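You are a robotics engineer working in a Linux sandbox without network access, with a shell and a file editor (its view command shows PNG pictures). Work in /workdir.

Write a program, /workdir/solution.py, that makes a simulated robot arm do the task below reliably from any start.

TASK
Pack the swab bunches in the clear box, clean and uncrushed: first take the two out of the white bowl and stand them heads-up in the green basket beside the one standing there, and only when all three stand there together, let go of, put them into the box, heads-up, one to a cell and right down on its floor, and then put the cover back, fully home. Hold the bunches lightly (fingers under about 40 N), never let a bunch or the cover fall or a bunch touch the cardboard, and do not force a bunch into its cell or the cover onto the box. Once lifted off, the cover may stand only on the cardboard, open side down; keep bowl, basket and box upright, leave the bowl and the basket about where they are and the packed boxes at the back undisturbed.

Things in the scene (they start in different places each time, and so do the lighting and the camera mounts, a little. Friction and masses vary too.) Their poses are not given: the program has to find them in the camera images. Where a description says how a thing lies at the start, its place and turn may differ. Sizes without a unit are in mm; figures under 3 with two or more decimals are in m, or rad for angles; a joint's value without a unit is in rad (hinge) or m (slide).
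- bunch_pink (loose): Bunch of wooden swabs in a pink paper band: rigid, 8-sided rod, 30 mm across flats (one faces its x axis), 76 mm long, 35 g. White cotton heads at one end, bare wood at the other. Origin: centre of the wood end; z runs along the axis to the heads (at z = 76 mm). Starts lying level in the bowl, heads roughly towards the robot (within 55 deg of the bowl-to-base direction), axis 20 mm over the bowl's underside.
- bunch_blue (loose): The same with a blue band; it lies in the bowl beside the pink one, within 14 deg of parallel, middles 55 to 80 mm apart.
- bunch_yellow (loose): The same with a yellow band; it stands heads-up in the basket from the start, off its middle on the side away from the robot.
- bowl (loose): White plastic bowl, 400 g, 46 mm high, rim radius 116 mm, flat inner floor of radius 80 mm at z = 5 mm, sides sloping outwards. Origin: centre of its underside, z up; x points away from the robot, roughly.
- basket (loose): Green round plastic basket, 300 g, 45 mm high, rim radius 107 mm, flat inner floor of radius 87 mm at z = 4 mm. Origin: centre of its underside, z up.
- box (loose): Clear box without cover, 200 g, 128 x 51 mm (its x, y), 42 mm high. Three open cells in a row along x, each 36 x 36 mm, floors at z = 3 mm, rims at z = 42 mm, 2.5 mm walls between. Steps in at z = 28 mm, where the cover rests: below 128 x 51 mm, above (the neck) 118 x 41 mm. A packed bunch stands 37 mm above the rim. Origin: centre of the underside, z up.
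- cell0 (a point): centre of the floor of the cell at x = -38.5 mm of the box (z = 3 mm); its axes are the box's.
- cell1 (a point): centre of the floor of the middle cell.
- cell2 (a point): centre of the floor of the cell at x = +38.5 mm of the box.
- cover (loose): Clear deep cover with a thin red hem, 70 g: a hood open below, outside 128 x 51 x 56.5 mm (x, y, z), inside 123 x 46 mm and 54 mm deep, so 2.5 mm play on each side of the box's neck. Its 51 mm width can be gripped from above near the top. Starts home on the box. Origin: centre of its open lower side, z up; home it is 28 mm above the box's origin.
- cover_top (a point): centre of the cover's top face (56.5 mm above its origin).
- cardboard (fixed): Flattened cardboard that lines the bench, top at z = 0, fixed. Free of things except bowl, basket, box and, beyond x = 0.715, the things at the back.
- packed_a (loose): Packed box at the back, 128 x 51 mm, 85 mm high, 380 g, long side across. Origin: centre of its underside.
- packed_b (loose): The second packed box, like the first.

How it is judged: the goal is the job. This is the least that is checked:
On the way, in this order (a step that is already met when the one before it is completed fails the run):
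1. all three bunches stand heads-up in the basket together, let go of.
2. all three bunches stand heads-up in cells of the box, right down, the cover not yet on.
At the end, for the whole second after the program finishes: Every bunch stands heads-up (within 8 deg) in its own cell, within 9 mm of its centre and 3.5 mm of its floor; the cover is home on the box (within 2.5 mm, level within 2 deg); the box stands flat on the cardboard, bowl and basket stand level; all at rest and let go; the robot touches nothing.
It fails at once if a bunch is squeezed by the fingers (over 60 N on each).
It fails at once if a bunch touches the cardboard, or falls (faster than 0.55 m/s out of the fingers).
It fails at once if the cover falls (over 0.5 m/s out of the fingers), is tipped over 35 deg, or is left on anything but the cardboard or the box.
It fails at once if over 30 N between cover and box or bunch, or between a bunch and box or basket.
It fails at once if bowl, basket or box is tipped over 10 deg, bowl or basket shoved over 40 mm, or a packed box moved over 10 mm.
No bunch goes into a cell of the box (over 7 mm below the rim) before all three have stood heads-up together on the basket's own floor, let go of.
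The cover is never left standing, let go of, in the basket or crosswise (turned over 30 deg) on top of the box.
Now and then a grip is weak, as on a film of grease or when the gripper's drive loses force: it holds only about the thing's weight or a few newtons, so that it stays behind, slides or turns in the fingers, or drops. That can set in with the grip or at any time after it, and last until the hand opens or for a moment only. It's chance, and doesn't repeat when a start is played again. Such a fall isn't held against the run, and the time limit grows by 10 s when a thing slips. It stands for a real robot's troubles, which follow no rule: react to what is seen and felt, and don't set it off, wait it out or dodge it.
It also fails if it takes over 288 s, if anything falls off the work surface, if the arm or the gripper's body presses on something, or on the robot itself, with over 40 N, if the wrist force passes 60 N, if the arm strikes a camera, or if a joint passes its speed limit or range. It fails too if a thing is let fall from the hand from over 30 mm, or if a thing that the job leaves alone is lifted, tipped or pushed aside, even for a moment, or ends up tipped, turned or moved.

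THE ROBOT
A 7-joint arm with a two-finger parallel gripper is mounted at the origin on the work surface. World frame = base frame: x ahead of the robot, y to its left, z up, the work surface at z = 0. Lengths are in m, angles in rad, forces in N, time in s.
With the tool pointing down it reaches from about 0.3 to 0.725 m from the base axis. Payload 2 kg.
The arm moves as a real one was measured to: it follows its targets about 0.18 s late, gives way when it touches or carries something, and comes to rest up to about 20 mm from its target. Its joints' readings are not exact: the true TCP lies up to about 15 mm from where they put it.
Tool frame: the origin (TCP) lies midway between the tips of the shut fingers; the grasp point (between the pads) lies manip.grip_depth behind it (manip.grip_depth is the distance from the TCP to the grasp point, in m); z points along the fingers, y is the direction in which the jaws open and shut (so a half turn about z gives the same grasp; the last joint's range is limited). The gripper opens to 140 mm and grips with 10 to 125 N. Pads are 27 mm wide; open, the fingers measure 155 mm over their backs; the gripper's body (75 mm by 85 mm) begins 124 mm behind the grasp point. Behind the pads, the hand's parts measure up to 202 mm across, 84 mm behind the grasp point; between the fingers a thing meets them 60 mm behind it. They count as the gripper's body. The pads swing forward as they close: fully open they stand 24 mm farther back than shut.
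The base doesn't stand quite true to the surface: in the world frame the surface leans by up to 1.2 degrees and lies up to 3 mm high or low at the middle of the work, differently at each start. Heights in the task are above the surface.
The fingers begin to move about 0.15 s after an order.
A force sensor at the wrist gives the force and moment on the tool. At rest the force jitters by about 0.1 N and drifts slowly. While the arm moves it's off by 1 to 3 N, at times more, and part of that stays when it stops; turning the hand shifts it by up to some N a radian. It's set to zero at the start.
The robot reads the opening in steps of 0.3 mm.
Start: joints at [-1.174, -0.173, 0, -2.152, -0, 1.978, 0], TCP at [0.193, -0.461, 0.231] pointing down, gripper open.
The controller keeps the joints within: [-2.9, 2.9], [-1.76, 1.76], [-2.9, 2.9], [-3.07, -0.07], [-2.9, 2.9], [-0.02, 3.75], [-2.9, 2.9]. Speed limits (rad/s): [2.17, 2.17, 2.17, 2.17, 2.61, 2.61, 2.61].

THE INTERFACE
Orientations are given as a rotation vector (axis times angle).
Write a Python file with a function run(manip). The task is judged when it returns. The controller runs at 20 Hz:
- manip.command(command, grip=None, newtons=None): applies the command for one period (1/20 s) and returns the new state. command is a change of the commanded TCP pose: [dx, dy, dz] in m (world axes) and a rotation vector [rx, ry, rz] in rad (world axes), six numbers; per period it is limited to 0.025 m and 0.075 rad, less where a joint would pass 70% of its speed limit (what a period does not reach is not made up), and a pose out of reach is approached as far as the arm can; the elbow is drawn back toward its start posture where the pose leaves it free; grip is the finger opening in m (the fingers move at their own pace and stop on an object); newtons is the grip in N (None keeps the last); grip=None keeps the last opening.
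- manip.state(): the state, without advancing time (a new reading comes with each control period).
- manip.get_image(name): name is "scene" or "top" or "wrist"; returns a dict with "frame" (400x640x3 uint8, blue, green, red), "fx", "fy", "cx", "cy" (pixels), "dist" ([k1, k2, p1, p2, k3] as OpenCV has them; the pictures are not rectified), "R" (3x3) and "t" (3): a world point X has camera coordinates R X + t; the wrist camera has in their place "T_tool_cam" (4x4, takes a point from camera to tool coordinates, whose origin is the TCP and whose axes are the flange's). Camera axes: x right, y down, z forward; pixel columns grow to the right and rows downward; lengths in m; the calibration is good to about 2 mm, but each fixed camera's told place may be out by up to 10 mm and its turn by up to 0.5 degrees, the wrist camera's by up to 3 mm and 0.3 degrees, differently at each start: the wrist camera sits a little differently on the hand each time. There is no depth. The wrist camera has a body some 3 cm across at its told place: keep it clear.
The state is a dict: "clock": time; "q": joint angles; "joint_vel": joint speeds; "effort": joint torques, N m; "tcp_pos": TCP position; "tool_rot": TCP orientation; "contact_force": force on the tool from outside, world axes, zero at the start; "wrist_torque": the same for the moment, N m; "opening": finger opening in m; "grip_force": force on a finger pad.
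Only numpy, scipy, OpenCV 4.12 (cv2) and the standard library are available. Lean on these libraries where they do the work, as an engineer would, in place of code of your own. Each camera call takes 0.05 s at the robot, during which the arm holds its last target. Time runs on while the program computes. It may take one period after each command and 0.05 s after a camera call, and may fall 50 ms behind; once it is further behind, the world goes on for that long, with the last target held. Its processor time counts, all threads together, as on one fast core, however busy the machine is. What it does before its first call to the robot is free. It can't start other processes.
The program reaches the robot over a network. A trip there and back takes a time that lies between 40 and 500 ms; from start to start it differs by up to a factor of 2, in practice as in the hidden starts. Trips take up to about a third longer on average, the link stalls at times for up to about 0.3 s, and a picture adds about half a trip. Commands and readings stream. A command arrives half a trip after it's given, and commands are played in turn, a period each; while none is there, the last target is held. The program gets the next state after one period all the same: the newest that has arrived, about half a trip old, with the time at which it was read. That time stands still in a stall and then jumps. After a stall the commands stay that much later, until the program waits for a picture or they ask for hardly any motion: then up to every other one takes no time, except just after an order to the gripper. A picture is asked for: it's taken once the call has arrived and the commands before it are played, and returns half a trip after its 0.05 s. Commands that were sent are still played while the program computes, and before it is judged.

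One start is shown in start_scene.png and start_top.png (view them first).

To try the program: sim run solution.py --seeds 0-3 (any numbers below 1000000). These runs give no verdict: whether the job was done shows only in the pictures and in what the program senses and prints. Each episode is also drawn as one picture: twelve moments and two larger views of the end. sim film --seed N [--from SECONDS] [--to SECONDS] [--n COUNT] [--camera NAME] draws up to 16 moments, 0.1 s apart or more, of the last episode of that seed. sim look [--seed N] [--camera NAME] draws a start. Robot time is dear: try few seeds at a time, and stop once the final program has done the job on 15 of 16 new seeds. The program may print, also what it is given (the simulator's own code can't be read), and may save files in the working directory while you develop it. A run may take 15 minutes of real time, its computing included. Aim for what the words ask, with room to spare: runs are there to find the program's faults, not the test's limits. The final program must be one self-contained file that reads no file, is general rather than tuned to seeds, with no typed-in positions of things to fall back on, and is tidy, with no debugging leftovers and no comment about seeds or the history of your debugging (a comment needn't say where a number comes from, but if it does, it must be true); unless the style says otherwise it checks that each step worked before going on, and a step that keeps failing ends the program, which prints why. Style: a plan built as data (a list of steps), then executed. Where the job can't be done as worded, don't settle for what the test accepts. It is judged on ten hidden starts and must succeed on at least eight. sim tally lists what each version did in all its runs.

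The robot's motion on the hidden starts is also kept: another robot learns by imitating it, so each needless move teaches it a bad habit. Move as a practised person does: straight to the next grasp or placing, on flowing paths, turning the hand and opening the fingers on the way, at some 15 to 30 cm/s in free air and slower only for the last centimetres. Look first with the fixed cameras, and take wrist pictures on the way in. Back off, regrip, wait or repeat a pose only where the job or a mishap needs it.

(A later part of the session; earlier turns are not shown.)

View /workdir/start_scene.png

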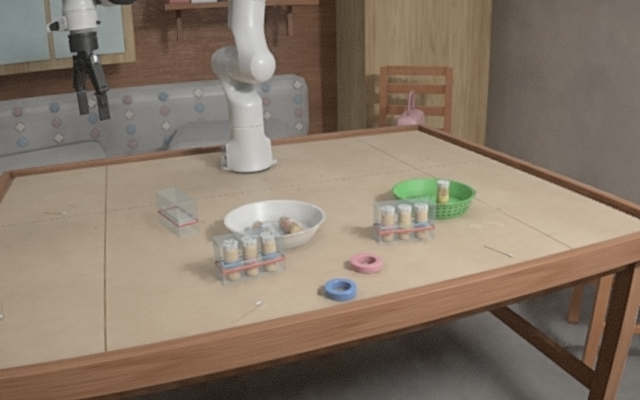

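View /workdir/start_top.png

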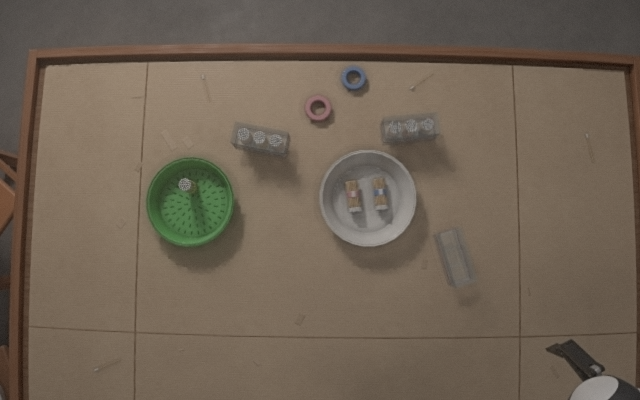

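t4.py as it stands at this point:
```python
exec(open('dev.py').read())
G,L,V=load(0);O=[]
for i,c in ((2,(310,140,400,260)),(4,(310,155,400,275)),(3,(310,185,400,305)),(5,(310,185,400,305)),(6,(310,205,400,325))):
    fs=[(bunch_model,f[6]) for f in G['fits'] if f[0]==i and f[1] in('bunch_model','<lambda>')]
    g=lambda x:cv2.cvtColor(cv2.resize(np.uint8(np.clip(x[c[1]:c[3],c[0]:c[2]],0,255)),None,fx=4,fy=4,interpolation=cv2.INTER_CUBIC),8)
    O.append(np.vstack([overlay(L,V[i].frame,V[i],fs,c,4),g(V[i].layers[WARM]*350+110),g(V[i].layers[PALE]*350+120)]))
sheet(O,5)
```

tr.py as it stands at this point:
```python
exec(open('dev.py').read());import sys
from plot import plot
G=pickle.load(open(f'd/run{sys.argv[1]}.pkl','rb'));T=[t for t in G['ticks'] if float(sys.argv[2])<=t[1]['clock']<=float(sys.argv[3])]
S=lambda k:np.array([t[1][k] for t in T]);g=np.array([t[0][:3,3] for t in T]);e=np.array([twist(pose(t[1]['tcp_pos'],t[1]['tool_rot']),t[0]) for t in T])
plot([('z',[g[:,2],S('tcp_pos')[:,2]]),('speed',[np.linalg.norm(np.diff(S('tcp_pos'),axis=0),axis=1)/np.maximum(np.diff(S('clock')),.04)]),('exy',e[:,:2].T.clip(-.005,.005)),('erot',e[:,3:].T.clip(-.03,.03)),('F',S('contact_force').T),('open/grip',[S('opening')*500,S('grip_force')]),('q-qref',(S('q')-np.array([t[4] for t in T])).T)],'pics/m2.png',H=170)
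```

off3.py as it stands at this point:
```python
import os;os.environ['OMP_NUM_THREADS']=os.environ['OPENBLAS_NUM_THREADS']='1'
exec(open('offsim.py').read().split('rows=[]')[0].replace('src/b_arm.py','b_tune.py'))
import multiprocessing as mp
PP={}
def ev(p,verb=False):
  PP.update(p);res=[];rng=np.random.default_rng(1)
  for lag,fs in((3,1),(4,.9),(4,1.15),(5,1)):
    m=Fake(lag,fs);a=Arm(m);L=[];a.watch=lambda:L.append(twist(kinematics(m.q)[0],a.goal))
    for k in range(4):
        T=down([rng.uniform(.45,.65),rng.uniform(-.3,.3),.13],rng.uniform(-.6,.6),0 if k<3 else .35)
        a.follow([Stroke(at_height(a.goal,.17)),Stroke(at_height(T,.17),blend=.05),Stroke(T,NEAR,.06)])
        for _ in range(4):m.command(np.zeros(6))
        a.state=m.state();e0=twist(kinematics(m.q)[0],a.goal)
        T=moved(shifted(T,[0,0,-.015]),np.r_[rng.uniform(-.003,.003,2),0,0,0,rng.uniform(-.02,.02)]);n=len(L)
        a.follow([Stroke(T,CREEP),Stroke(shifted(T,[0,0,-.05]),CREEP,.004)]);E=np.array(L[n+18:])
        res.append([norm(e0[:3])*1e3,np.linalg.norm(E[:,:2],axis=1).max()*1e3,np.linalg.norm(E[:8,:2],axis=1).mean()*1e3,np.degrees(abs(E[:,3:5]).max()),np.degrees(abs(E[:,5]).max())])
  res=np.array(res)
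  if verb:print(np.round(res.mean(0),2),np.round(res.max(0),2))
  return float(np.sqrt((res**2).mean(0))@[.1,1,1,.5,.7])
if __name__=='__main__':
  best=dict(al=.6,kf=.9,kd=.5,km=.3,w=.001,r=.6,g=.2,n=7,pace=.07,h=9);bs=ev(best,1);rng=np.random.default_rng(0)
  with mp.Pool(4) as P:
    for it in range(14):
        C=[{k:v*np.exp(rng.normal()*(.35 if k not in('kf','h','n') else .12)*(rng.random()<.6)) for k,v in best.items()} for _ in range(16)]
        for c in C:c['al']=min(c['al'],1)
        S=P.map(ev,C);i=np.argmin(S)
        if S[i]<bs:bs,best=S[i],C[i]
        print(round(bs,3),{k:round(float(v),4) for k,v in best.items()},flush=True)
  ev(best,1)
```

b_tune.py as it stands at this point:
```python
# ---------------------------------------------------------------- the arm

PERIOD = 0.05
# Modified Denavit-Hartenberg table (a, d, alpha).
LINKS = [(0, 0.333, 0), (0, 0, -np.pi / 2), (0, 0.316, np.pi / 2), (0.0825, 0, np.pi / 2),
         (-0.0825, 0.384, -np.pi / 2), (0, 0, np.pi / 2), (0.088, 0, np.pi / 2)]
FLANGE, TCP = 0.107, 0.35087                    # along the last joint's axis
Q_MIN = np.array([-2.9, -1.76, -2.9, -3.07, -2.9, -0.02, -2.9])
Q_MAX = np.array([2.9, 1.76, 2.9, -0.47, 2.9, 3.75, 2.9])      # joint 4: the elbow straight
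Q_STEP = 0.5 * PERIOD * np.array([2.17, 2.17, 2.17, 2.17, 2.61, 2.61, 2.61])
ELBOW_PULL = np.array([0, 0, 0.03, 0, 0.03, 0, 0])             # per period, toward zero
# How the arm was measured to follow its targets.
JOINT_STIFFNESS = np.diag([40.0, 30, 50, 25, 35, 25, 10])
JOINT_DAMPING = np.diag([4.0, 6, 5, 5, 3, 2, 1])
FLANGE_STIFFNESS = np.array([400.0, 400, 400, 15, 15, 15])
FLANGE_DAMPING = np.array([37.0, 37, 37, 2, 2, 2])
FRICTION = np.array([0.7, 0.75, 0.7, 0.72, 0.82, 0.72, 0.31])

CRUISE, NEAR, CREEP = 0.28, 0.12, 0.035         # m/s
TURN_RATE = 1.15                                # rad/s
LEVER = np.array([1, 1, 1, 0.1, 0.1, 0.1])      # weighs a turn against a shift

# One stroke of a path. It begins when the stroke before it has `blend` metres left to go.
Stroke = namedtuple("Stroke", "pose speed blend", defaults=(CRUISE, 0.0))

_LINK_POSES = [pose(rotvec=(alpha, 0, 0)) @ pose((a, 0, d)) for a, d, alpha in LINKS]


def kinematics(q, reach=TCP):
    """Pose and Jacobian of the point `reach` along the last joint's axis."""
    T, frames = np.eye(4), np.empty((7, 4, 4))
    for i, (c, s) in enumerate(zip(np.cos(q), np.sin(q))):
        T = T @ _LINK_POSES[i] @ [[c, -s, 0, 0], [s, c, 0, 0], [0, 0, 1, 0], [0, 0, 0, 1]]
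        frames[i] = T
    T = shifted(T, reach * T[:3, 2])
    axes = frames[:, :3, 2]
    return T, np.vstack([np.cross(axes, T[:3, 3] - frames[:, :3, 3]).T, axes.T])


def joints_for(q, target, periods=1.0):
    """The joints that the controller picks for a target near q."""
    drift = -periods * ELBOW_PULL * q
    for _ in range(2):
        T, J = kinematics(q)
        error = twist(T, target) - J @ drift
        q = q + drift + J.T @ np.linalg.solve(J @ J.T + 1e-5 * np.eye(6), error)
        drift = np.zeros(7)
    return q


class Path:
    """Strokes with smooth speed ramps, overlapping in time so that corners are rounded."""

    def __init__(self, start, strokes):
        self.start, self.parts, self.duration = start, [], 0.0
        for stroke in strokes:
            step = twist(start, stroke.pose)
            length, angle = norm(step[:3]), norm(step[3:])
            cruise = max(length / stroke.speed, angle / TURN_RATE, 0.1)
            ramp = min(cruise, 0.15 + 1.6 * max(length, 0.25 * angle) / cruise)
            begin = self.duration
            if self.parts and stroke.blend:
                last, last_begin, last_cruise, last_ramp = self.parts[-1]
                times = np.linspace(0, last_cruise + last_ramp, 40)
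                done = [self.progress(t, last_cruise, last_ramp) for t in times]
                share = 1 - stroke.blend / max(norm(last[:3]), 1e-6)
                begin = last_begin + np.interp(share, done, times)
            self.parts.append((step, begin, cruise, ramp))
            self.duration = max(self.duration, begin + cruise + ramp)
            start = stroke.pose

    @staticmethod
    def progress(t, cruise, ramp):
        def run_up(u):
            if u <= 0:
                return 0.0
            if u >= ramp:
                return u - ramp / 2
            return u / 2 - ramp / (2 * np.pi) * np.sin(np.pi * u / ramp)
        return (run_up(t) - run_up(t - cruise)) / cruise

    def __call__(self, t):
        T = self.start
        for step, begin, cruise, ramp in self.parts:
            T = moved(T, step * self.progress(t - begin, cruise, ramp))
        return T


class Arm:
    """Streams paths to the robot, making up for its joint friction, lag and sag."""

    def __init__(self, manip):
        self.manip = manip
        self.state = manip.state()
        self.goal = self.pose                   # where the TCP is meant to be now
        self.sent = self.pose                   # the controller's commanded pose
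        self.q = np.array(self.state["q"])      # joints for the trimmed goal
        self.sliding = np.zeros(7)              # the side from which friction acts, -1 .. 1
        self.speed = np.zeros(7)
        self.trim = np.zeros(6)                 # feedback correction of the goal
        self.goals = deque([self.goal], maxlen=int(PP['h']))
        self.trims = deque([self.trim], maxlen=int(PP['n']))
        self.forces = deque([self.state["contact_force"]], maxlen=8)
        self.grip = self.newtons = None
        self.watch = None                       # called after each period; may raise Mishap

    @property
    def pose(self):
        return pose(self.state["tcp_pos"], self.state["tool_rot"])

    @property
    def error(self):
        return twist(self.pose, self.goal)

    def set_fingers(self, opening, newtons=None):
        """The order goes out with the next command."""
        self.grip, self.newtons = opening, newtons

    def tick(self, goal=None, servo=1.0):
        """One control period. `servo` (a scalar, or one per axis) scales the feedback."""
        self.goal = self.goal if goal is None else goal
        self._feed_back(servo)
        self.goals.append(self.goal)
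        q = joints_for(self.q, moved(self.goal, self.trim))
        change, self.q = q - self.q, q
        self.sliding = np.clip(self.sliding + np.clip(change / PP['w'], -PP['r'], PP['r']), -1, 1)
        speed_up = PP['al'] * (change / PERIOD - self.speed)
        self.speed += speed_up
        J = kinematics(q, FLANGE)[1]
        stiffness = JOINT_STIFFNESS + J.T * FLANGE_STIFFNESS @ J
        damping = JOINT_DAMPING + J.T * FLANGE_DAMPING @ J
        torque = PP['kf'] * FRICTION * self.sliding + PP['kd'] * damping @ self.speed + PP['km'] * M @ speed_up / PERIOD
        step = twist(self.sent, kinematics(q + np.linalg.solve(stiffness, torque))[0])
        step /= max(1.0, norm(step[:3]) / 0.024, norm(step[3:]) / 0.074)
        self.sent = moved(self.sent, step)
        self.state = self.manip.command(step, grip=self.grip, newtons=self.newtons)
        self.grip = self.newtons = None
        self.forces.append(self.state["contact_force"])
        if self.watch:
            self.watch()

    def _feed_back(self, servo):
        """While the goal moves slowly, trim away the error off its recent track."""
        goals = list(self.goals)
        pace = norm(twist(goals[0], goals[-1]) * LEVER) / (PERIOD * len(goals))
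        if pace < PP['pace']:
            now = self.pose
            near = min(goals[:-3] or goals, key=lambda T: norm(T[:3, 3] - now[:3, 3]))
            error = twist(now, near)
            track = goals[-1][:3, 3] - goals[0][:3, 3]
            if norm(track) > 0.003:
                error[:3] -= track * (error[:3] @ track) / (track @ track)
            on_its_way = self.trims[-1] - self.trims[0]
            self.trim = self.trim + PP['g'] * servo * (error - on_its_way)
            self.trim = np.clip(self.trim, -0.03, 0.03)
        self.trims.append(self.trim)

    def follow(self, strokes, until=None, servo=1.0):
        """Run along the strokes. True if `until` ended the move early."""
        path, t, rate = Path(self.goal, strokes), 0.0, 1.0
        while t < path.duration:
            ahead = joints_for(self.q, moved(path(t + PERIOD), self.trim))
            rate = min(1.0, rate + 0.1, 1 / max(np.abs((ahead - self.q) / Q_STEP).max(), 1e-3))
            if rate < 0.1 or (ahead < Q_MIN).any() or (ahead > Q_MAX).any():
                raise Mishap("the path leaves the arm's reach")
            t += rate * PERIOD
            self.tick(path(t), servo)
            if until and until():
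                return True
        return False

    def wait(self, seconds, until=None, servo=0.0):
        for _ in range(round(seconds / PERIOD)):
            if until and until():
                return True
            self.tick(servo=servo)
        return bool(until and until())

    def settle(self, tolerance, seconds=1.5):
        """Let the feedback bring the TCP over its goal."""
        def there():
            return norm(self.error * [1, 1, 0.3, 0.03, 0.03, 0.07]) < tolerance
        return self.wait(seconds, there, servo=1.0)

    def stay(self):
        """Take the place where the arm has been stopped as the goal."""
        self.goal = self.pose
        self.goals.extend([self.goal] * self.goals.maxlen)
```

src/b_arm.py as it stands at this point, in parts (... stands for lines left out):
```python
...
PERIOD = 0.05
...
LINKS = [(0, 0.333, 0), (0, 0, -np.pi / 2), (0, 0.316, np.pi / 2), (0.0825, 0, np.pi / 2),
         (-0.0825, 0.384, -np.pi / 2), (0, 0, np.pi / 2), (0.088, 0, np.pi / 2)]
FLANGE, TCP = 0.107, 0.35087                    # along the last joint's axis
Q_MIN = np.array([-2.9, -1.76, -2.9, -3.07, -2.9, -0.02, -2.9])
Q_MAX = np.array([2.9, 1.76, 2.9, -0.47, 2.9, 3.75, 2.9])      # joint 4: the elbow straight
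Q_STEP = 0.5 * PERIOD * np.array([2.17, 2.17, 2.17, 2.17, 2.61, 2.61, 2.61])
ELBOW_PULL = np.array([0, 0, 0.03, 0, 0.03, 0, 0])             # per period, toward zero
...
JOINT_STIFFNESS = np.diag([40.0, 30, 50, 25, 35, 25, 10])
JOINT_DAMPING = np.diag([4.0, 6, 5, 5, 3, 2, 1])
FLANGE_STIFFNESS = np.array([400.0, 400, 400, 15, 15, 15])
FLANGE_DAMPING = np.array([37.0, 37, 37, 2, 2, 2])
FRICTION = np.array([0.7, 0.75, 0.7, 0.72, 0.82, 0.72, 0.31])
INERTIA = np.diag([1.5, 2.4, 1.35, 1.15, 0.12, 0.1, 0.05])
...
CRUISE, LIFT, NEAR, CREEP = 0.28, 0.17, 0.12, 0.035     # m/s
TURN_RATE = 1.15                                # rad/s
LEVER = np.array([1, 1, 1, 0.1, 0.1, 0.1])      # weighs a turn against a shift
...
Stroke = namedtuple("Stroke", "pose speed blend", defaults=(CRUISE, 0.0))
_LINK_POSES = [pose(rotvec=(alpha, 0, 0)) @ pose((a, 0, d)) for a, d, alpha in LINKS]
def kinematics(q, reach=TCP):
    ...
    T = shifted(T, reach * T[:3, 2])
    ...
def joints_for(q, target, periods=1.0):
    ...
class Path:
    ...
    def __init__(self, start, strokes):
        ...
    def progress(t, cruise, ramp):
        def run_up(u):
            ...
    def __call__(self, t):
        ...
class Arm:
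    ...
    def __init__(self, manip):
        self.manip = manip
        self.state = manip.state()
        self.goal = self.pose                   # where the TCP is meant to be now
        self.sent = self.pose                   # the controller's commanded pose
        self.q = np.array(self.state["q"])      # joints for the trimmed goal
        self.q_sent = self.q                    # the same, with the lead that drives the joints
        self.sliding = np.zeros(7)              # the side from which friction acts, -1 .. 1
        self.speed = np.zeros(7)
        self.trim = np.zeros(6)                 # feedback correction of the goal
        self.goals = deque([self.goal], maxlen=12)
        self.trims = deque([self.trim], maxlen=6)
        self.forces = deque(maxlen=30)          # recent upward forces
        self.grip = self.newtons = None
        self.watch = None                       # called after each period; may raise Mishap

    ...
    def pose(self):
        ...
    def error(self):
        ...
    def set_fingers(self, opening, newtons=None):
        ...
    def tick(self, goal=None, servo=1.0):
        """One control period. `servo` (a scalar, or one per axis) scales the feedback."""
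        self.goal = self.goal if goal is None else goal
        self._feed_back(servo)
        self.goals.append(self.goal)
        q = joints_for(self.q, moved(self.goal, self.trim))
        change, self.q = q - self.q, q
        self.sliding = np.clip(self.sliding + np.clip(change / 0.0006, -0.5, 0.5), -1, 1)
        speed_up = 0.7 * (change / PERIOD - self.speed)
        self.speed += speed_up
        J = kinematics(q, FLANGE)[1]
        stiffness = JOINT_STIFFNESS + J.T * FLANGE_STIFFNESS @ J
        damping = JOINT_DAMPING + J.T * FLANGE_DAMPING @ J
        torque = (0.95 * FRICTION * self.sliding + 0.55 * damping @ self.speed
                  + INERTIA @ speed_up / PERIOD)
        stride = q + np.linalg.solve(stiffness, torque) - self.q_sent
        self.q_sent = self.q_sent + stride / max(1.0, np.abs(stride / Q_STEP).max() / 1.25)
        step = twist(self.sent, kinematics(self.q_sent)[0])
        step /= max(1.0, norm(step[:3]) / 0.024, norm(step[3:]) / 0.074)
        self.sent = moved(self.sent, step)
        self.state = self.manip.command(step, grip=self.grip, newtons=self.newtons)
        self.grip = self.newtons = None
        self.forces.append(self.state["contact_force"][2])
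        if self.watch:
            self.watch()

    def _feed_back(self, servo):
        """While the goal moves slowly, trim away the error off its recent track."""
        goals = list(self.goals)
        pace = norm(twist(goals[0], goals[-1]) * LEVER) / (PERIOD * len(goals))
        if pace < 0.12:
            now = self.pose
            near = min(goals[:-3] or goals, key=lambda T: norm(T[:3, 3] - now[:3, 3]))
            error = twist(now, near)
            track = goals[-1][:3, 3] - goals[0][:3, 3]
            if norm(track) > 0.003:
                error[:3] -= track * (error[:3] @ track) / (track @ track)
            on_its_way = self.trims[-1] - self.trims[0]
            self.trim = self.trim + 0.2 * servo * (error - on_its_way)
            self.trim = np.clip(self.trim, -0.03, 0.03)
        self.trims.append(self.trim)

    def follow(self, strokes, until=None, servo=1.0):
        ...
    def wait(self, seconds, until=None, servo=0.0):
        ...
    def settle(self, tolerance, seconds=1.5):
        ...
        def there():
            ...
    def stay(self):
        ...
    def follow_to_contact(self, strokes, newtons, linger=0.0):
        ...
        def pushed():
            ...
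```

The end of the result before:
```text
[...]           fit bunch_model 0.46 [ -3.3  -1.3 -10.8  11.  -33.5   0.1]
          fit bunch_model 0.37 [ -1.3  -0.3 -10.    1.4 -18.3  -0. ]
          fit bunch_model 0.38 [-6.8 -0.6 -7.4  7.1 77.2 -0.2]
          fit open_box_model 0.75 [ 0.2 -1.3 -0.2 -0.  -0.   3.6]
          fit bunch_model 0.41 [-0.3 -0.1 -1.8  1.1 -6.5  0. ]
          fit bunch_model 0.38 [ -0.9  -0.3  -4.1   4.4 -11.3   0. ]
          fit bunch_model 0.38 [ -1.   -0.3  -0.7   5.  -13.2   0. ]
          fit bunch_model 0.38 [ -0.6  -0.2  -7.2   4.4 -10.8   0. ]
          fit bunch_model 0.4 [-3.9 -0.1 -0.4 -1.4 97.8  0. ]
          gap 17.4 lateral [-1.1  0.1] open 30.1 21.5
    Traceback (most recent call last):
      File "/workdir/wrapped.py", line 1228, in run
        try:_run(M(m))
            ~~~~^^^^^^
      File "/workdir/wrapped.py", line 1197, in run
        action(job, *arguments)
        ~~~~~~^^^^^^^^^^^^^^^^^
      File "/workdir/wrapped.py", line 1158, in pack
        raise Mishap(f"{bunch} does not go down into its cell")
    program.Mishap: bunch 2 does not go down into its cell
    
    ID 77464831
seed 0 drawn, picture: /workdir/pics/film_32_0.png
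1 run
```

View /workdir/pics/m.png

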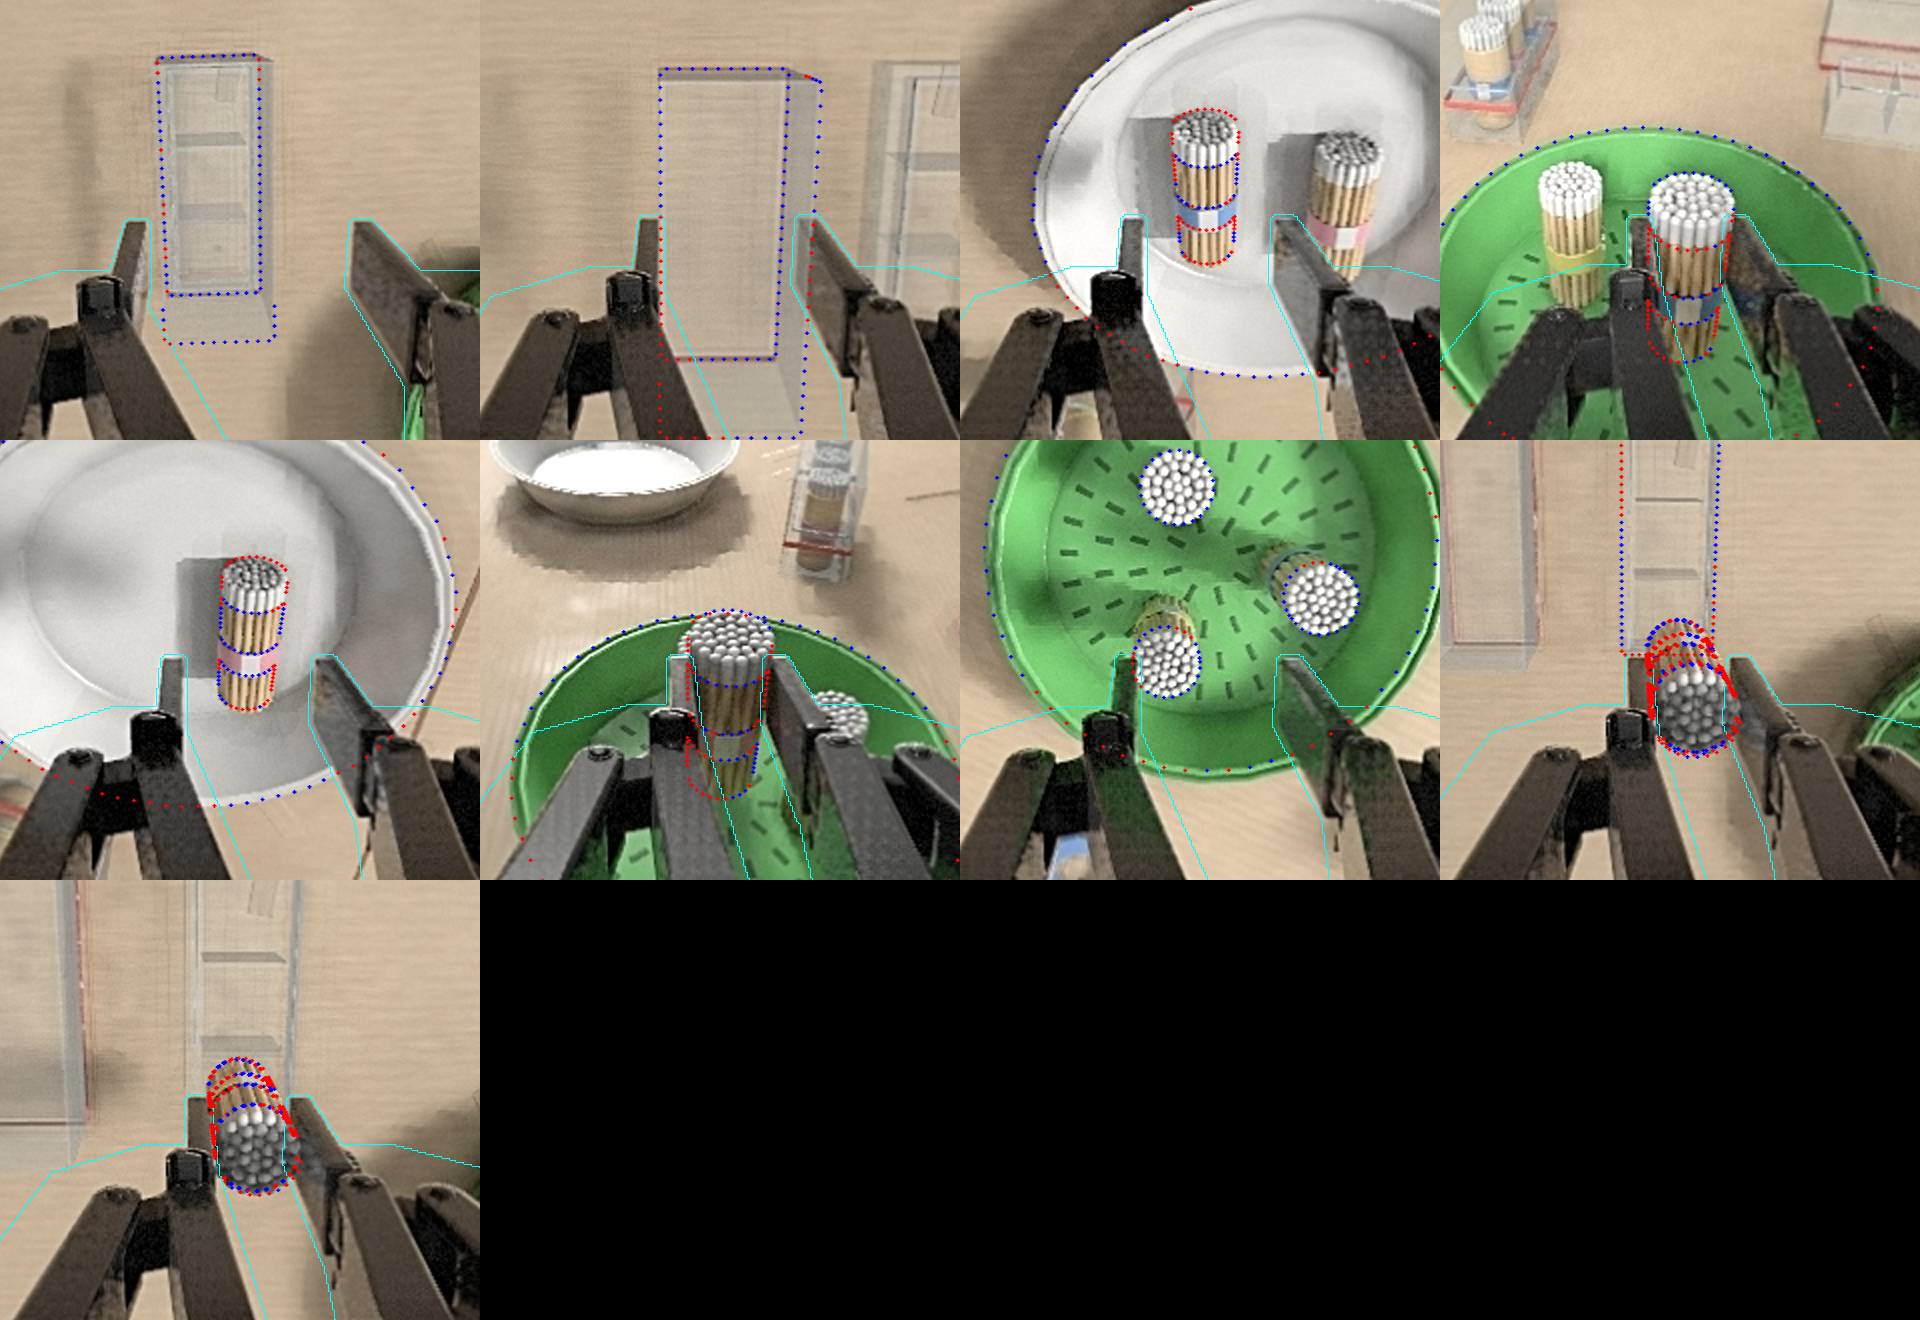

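```bash
cd /workdir; cat > t4.py <<'E'
exec(open('dev.py').read())
G,L,V=load(0);O=[]
for i,c in ((7,(305,75,395,280)),(8,(305,75,395,280))):
    fs=[(model_of(f[1]),f[6]) for f in G['fits'] if f[0]==i][:1]+[(open_box_model,V[i].info['box'])]
    g=lambda x:cv2.cvtColor(cv2.resize(np.uint8(np.clip(x[c[1]:c[3],c[0]:c[2]],0,255)),None,fx=4,fy=4,interpolation=cv2.INTER_CUBIC),8)
    O+=[overlay(L,V[i].frame,V[i],fs,c,4),g(V[i].layers[COOL]*900+30),g(-V[i].layers[DARK]*400-270),g(V[i].layers[WARM]*350+110),g(V[i].layers[PALE]*350+120)]
sheet(O,5)
E
python3 t4.py; python3 tr.py 0 26 40
```

View /workdir/pics/m.png

View /workdir/pics/m2.png

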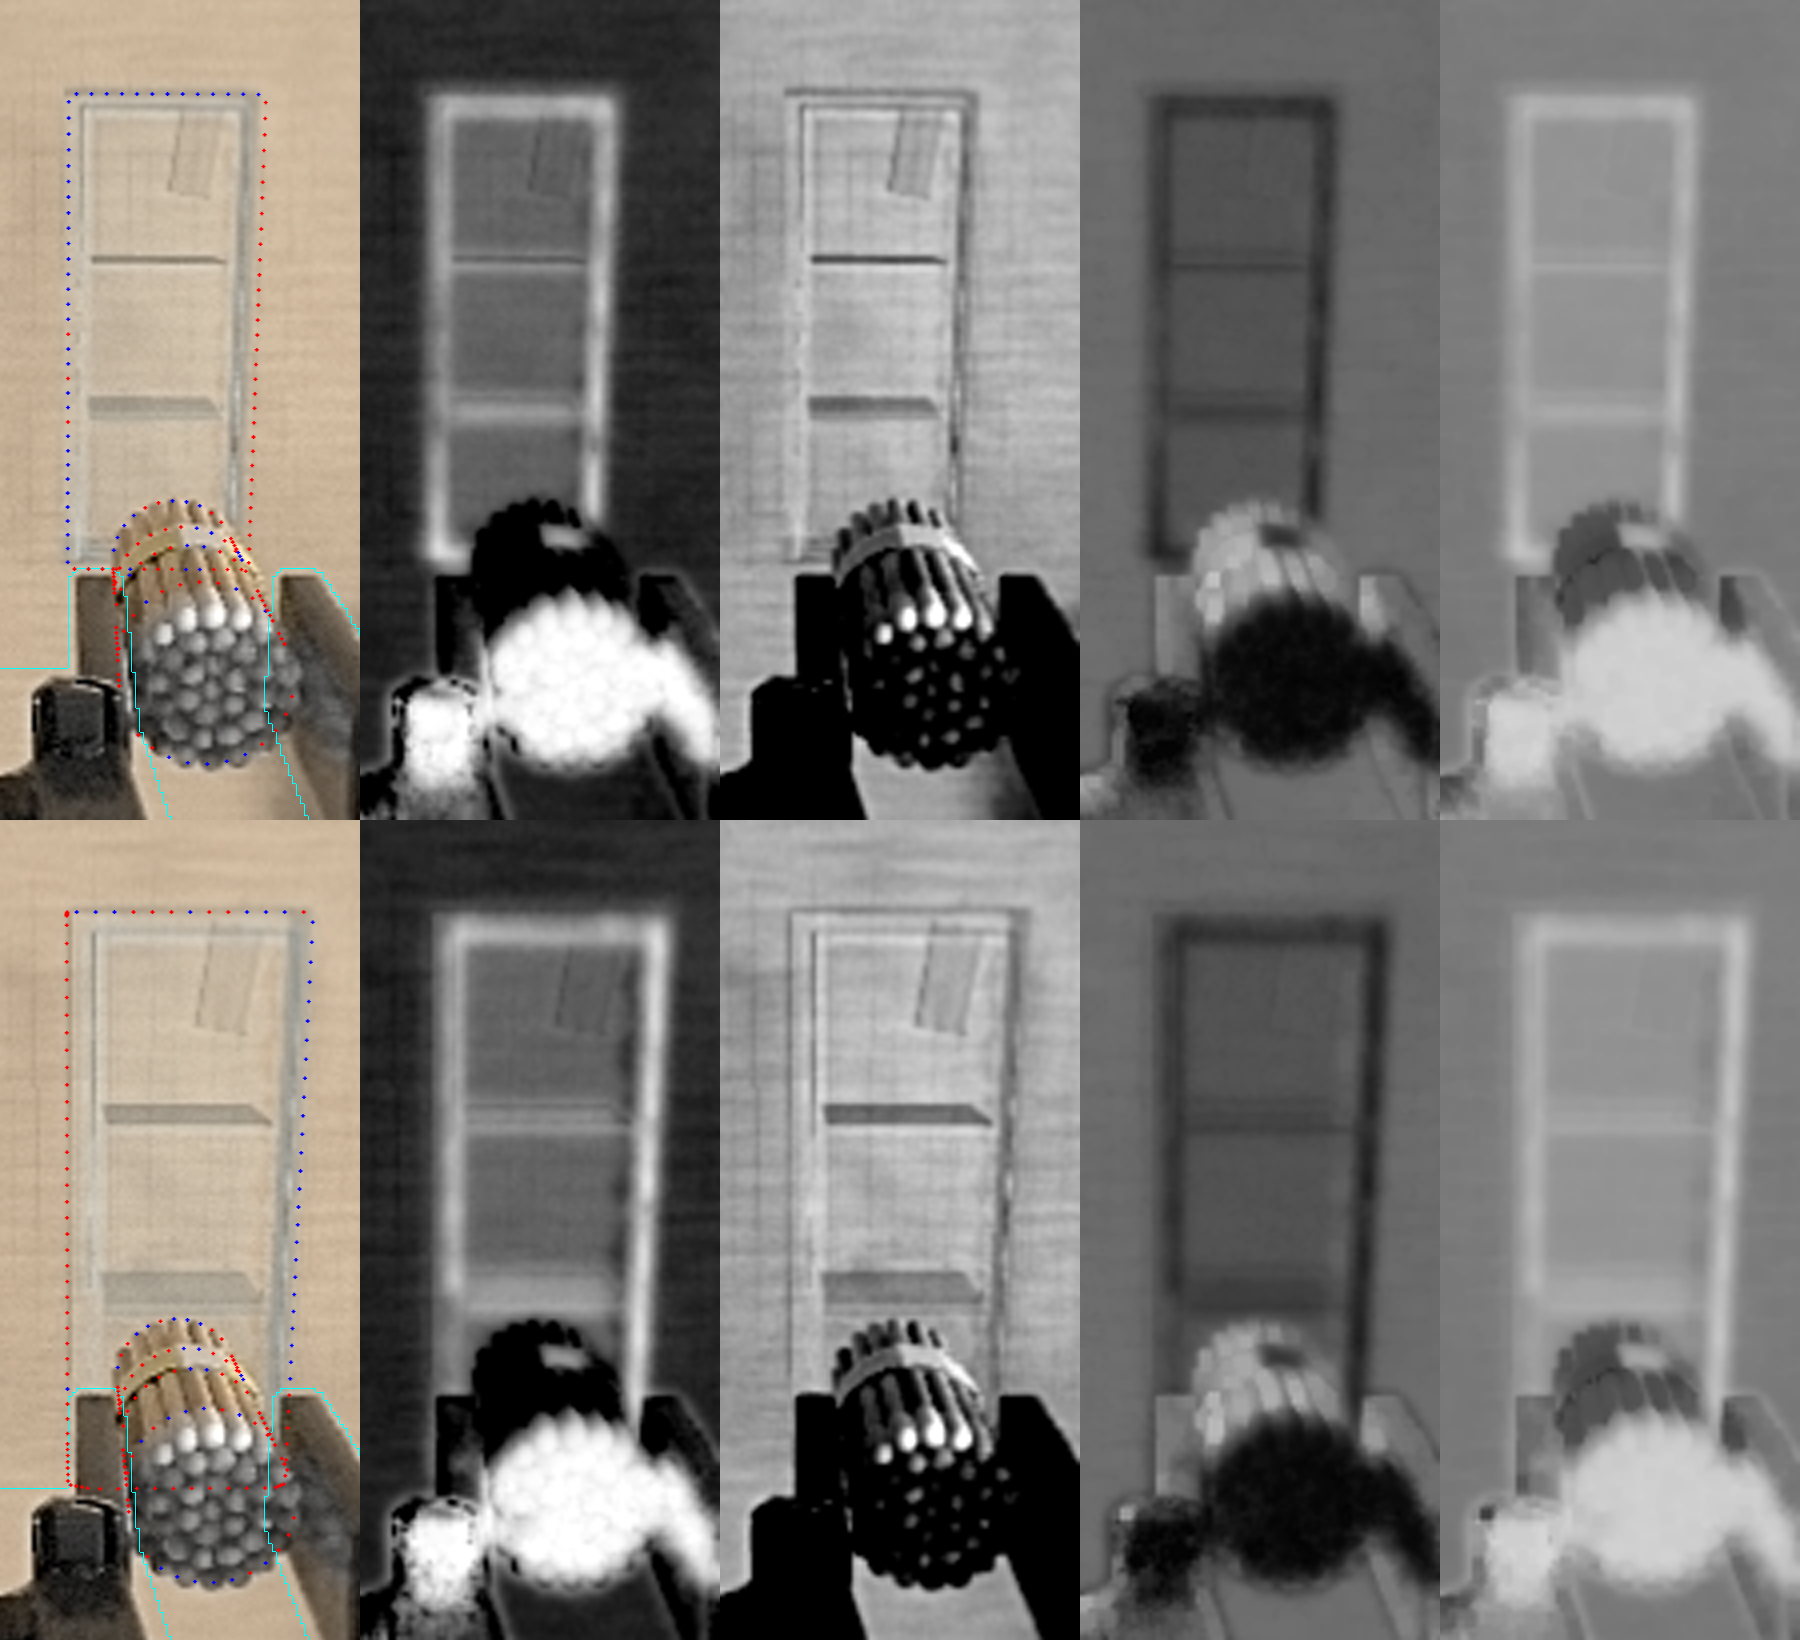

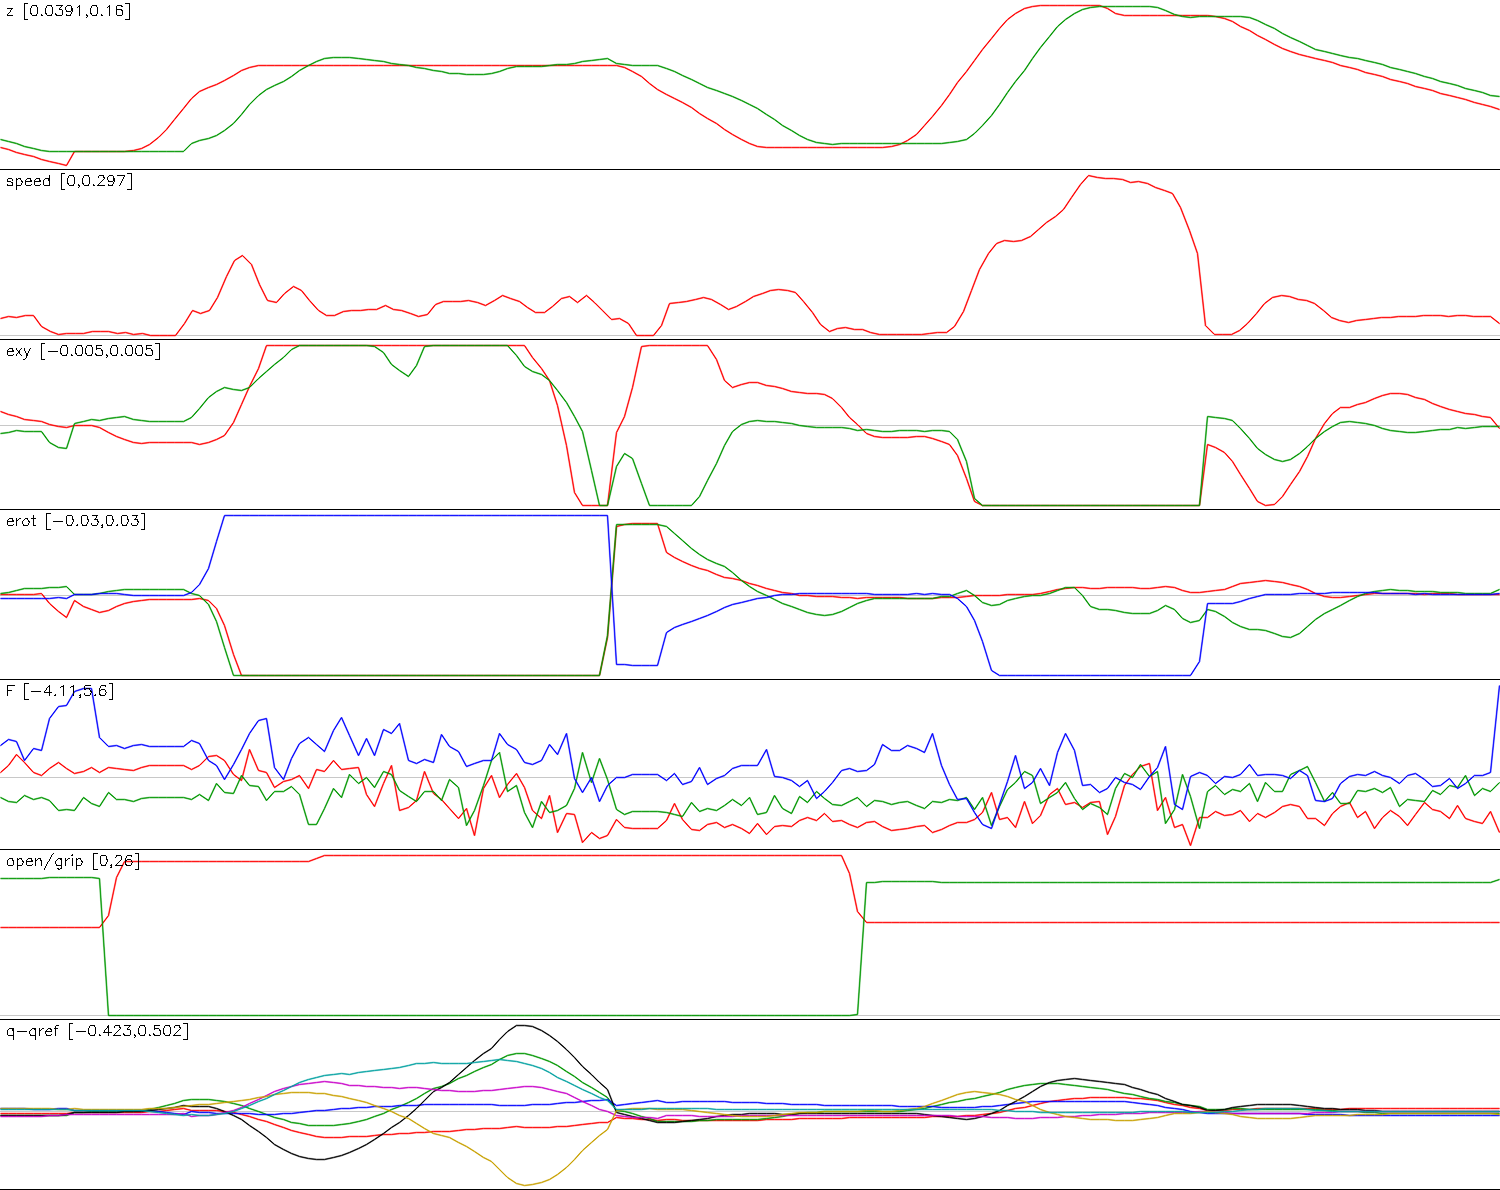

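```bash
cd /workdir; cat > off4.py <<'E'
exec(open('offsim.py').read().split('rows=[]')[0])
import pickle
G=pickle.load(open(f'd/run{sys.argv[1]}.pkl','rb'));T=G['ticks'];looks={l[3] for l in G['looks']}
m=Fake(3,1);a=Arm(m);E=[];TR=[]
for i,t in enumerate(T):
    if i in looks:
        for k in range(4):m.command(np.zeros(6))
    a.tick(t[0]);E.append(a.error);TR.append(a.trim)
E=np.array(E);R=np.array([twist(pose(t[1]['tcp_pos'],t[1]['tool_rot']),t[0]) for t in T]);RT=np.array([t[2] for t in T]);S=np.array([t[3] for t in T]);TR=np.array(TR)
k=slice(int(sys.argv[2]),None)
plot([(f'e{j} real,sim,trim real,trim sim',[R[k,j].clip(-.006,.006),E[k,j].clip(-.006,.006),RT[k,j].clip(-.006,.006),TR[k,j].clip(-.006,.006)]) for j in range(3)]+[('slide',S[k,[1,3,5]].T),('slide',S[k,[0,2,4,6]].T),('z',[[t[0][2,3] for t in T[k]]])],H=220)
print(len(T))
E
python3 off4.py 0 -330
```

View /workdir/pics/m.png

```text
668
```

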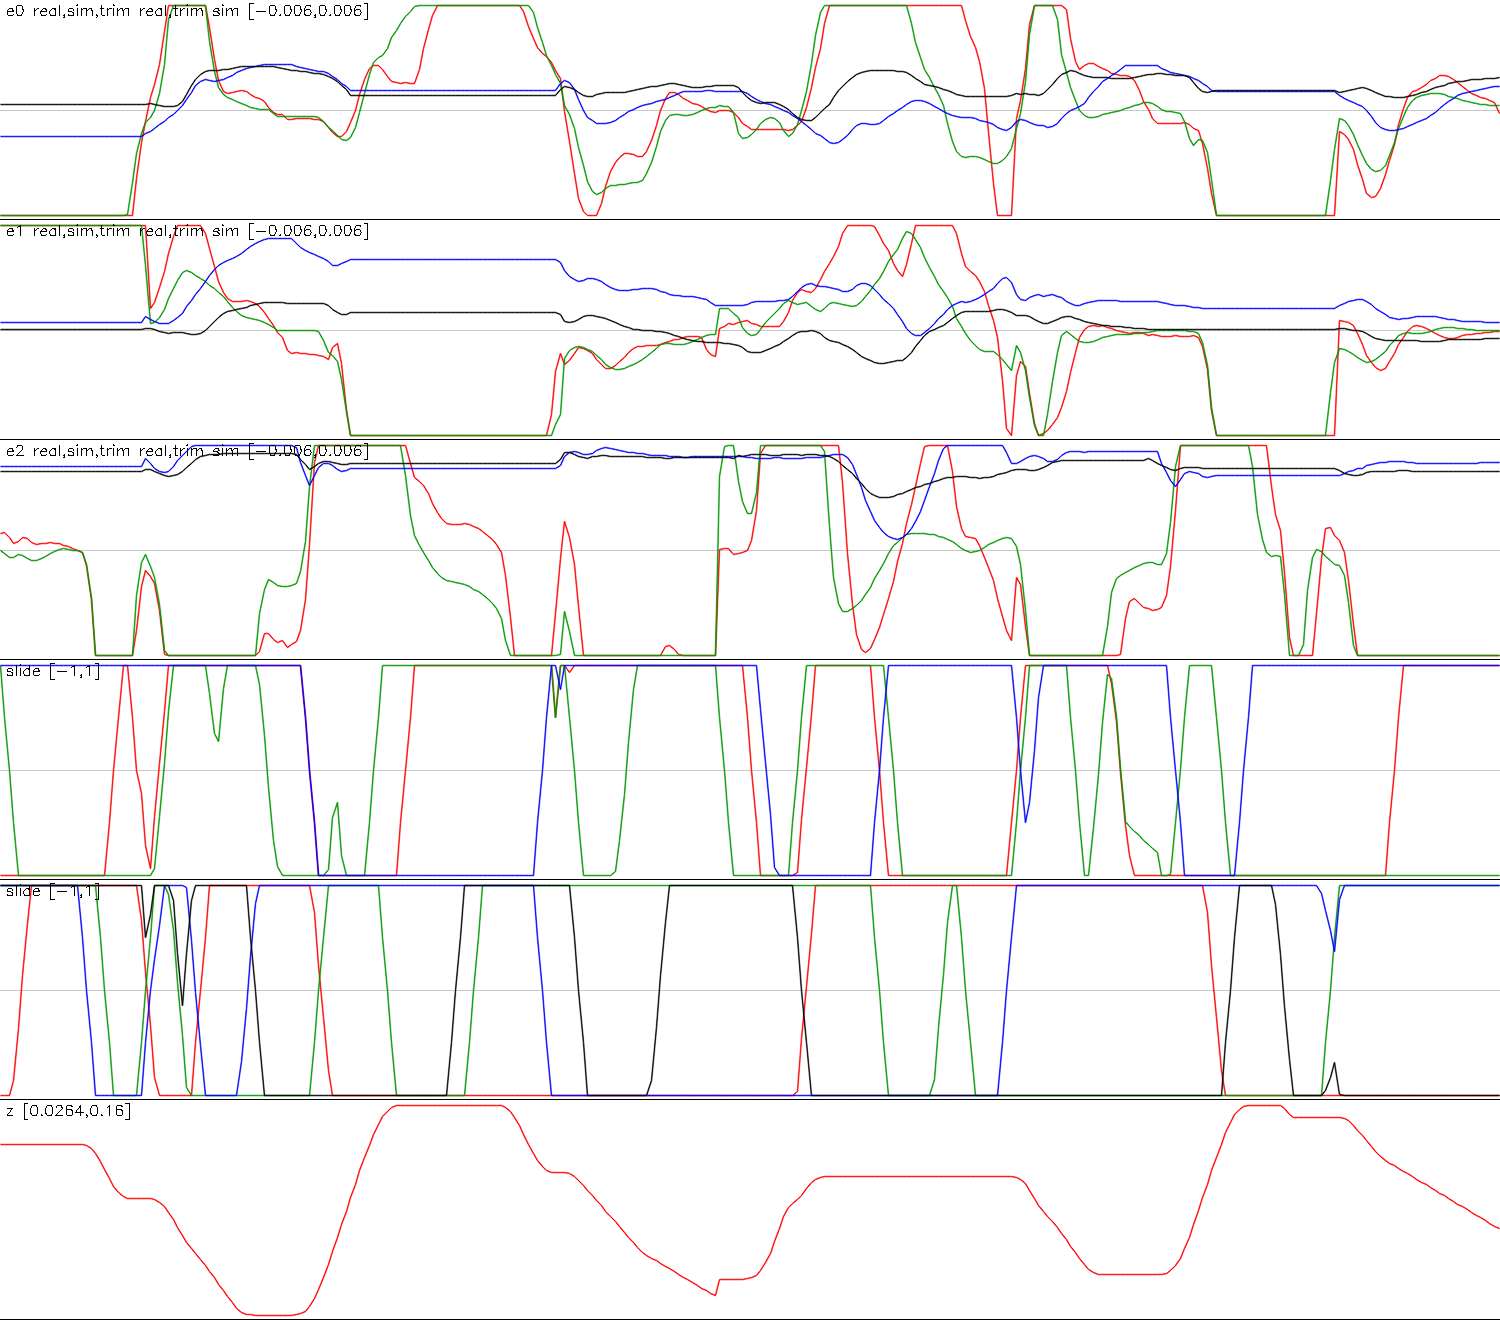

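```bash
cd /workdir; python3 - <<'E'
s=open('src/b_arm.py').read()
a=s.index("    def _feed_back");b=s.index("    def follow(")
s=s[:a]+'''    def _feed_back(self, servo):
        """Trim away the error on those axes along which the goal has been steady."""
        unrest = np.abs(twist(self.goals[0], self.goals[-3]) * LEVER)
        gain = 0.2 * servo / (1 + (unrest / 0.002) ** 2 + (norm(unrest) / 0.04) ** 2)
        error = twist(self.pose, self.goals[-6])
        on_its_way = self.trims[-1] - self.trims[0]
        self.trim = np.clip(self.trim + gain * (error - on_its_way), -0.03, 0.03)
        self.trims.append(self.trim)

'''+s[b:]
s=s.replace("deque([self.goal], maxlen=12)","deque([self.goal] * 10, maxlen=10)")
open('src/b_arm.py','w').write(s)
s=s.replace("0.7 * (change","PP['al'] * (change").replace("0.95 * FRIC","PP['kf'] * FRIC").replace("0.55 * damp","PP['kd'] * damp").replace("+ INERTIA @","+ PP['km'] * INERTIA @").replace("change / 0.0006, -0.5, 0.5","change / PP['w'], -PP['r'], PP['r']").replace("0.2 * servo","PP['g'] * servo").replace("maxlen=6","maxlen=int(PP['n'])").replace("unrest / 0.002","unrest / PP['u']").replace("/ 0.04)","/ PP['U'])").replace("[self.goal] * 10, maxlen=10","[self.goal]*20,maxlen=max(8,int(PP['h']))").replace("goals[-6]","goals[-min(8,int(PP['L']))]")
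open('b_tune.py','w').write(s)
s=open('off3.py').read()
a=s.index("        T=moved(shifted");b=s.index("        res.append")
s=s[:a]+'''        T=moved(T,np.r_[rng.uniform(-.003,.003,2),0,rng.uniform(-.01,.01,3)]);n=len(L)
        a.follow([Stroke(T,.03),Stroke(shifted(T,[0,0,-.036]),.06,1),Stroke(shifted(T,[0,0,-.085]),CREEP,.006)]);E=np.array(L[n+22:])
'''+s[b:]
s=s.replace("al=.6,kf=.9,kd=.5,km=.3,w=.001,r=.6,g=.2,n=7,pace=.07,h=9","al=.7,kf=.95,kd=.55,km=1,w=.0006,r=.5,g=.2,n=6.5,u=.002,U=.04,h=10.5,L=6.5").replace("('kf','h','n')","('kf','h','n','L')").replace("((3,1),(4,.9),(4,1.15),(5,1))","((3,1),(4,.85),(3,1.15),(5,1),(4,1.05),(6,1))").replace("0 if k<3 else .35","0").replace("rng.uniform(.45,.65),rng.uniform(-.3,.3),.13","rng.uniform(.42,.66),rng.uniform(-.38,-.1) if k%2 else rng.uniform(0,.3),.145")
open('off3.py','w').write(s)
E
timeout 2000 python3 off3.py
```

```text
[2.89 0.32 0.21 0.04 0.03] [5.08 0.95 0.68 0.17 0.11]
0.915 {'al': 0.7, 'kf': 0.9492, 'kd': 0.55, 'km': 0.9733, 'w': 0.0006, 'r': 0.5, 'g': 0.2841, 'n': 6.1419, 'u': 0.0016, 'U': 0.061, 'h': 9.0308, 'L': 6.5}
0.88 {'al': 0.7, 'kf': 0.9492, 'kd': 0.55, 'km': 0.9733, 'w': 0.0009, 'r': 0.5, 'g': 0.3029, 'n': 6.1419, 'u': 0.0015, 'U': 0.061, 'h': 9.0308, 'L': 6.2335}
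0.88 {'al': 0.7, 'kf': 0.9492, 'kd': 0.55, 'km': 0.9733, 'w': 0.0009, 'r': 0.5, 'g': 0.3029, 'n': 6.1419, 'u': 0.0015, 'U': 0.061, 'h': 9.0308, 'L': 6.2335}
0.88 {'al': 0.7, 'kf': 0.9492, 'kd': 0.55, 'km': 0.9733, 'w': 0.0009, 'r': 0.5, 'g': 0.3029, 'n': 6.1419, 'u': 0.0015, 'U': 0.061, 'h': 9.0308, 'L': 6.2335}
0.88 {'al': 0.7, 'kf': 0.9492, 'kd': 0.55, 'km': 0.9733, 'w': 0.0009, 'r': 0.5, 'g': 0.3029, 'n': 6.1419, 'u': 0.0015, 'U': 0.061, 'h': 9.0308, 'L': 6.2335}
0.88 {'al': 0.7, 'kf': 0.9492, 'kd': 0.55, 'km': 0.9733, 'w': 0.0009, 'r': 0.5, 'g': 0.3029, 'n': 6.1419, 'u': 0.0015, 'U': 0.061, 'h': 9.0308, 'L': 6.2335}
0.858 {'al': 0.5779, 'kf': 0.9763, 'kd': 0.4573, 'km': 0.9733, 'w': 0.0009, 'r': 0.5, 'g': 0.3029, 'n': 6.1419, 'u': 0.0007, 'U': 0.0956, 'h': 10.0213, 'L': 6.2335}
0.858 {'al': 0.5779, 'kf': 0.9763, 'kd': 0.4573, 'km': 0.9733, 'w': 0.0009, 'r': 0.5, 'g': 0.3029, 'n': 6.1419, 'u': 0.0007, 'U': 0.0956, 'h': 10.0213, 'L': 6.2335}
0.858 {'al': 0.5779, 'kf': 0.9763, 'kd': 0.4573, 'km': 0.9733, 'w': 0.0009, 'r': 0.5, 'g': 0.3029, 'n': 6.1419, 'u': 0.0007, 'U': 0.0956, 'h': 10.0213, 'L': 6.2335}
0.858 {'al': 0.5779, 'kf': 0.9763, 'kd': 0.4573, 'km': 0.9733, 'w': 0.0009, 'r': 0.5, 'g': 0.3029, 'n': 6.1419, 'u': 0.0007, 'U': 0.0956, 'h': 10.0213, 'L': 6.2335}
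0.848 {'al': 0.7578, 'kf': 0.9763, 'kd': 0.534, 'km': 0.9733, 'w': 0.0013, 'r': 0.5, 'g': 0.3029, 'n': 6.1419, 'u': 0.0008, 'U': 0.093, 'h': 10.0213, 'L': 6.2335}
0.835 {'al': 0.9802, 'kf': 0.9763, 'kd': 0.6233, 'km': 0.9733, 'w': 0.0013, 'r': 0.5, 'g': 0.3029, 'n': 6.1312, 'u': 0.0008, 'U': 0.0943, 'h': 9.6027, 'L': 6.2335}
0.774 {'al': 0.9802, 'kf': 1.0399, 'kd': 0.7243, 'km': 0.9733, 'w': 0.0013, 'r': 0.5, 'g': 0.2801, 'n': 6.1312, 'u': 0.0008, 'U': 0.1219, 'h': 9.5038, 'L': 5.9917}
0.774 {'al': 0.9802, 'kf': 1.0399, 'kd': 0.7243, 'km': 0.9733, 'w': 0.0013, 'r': 0.5, 'g': 0.2801, 'n': 6.1312, 'u': 0.0008, 'U': 0.1219, 'h': 9.5038, 'L': 5.9917}
[2.41 0.24 0.14 0.03 0.04] [4.84 0.76 0.45 0.11 0.16]
```

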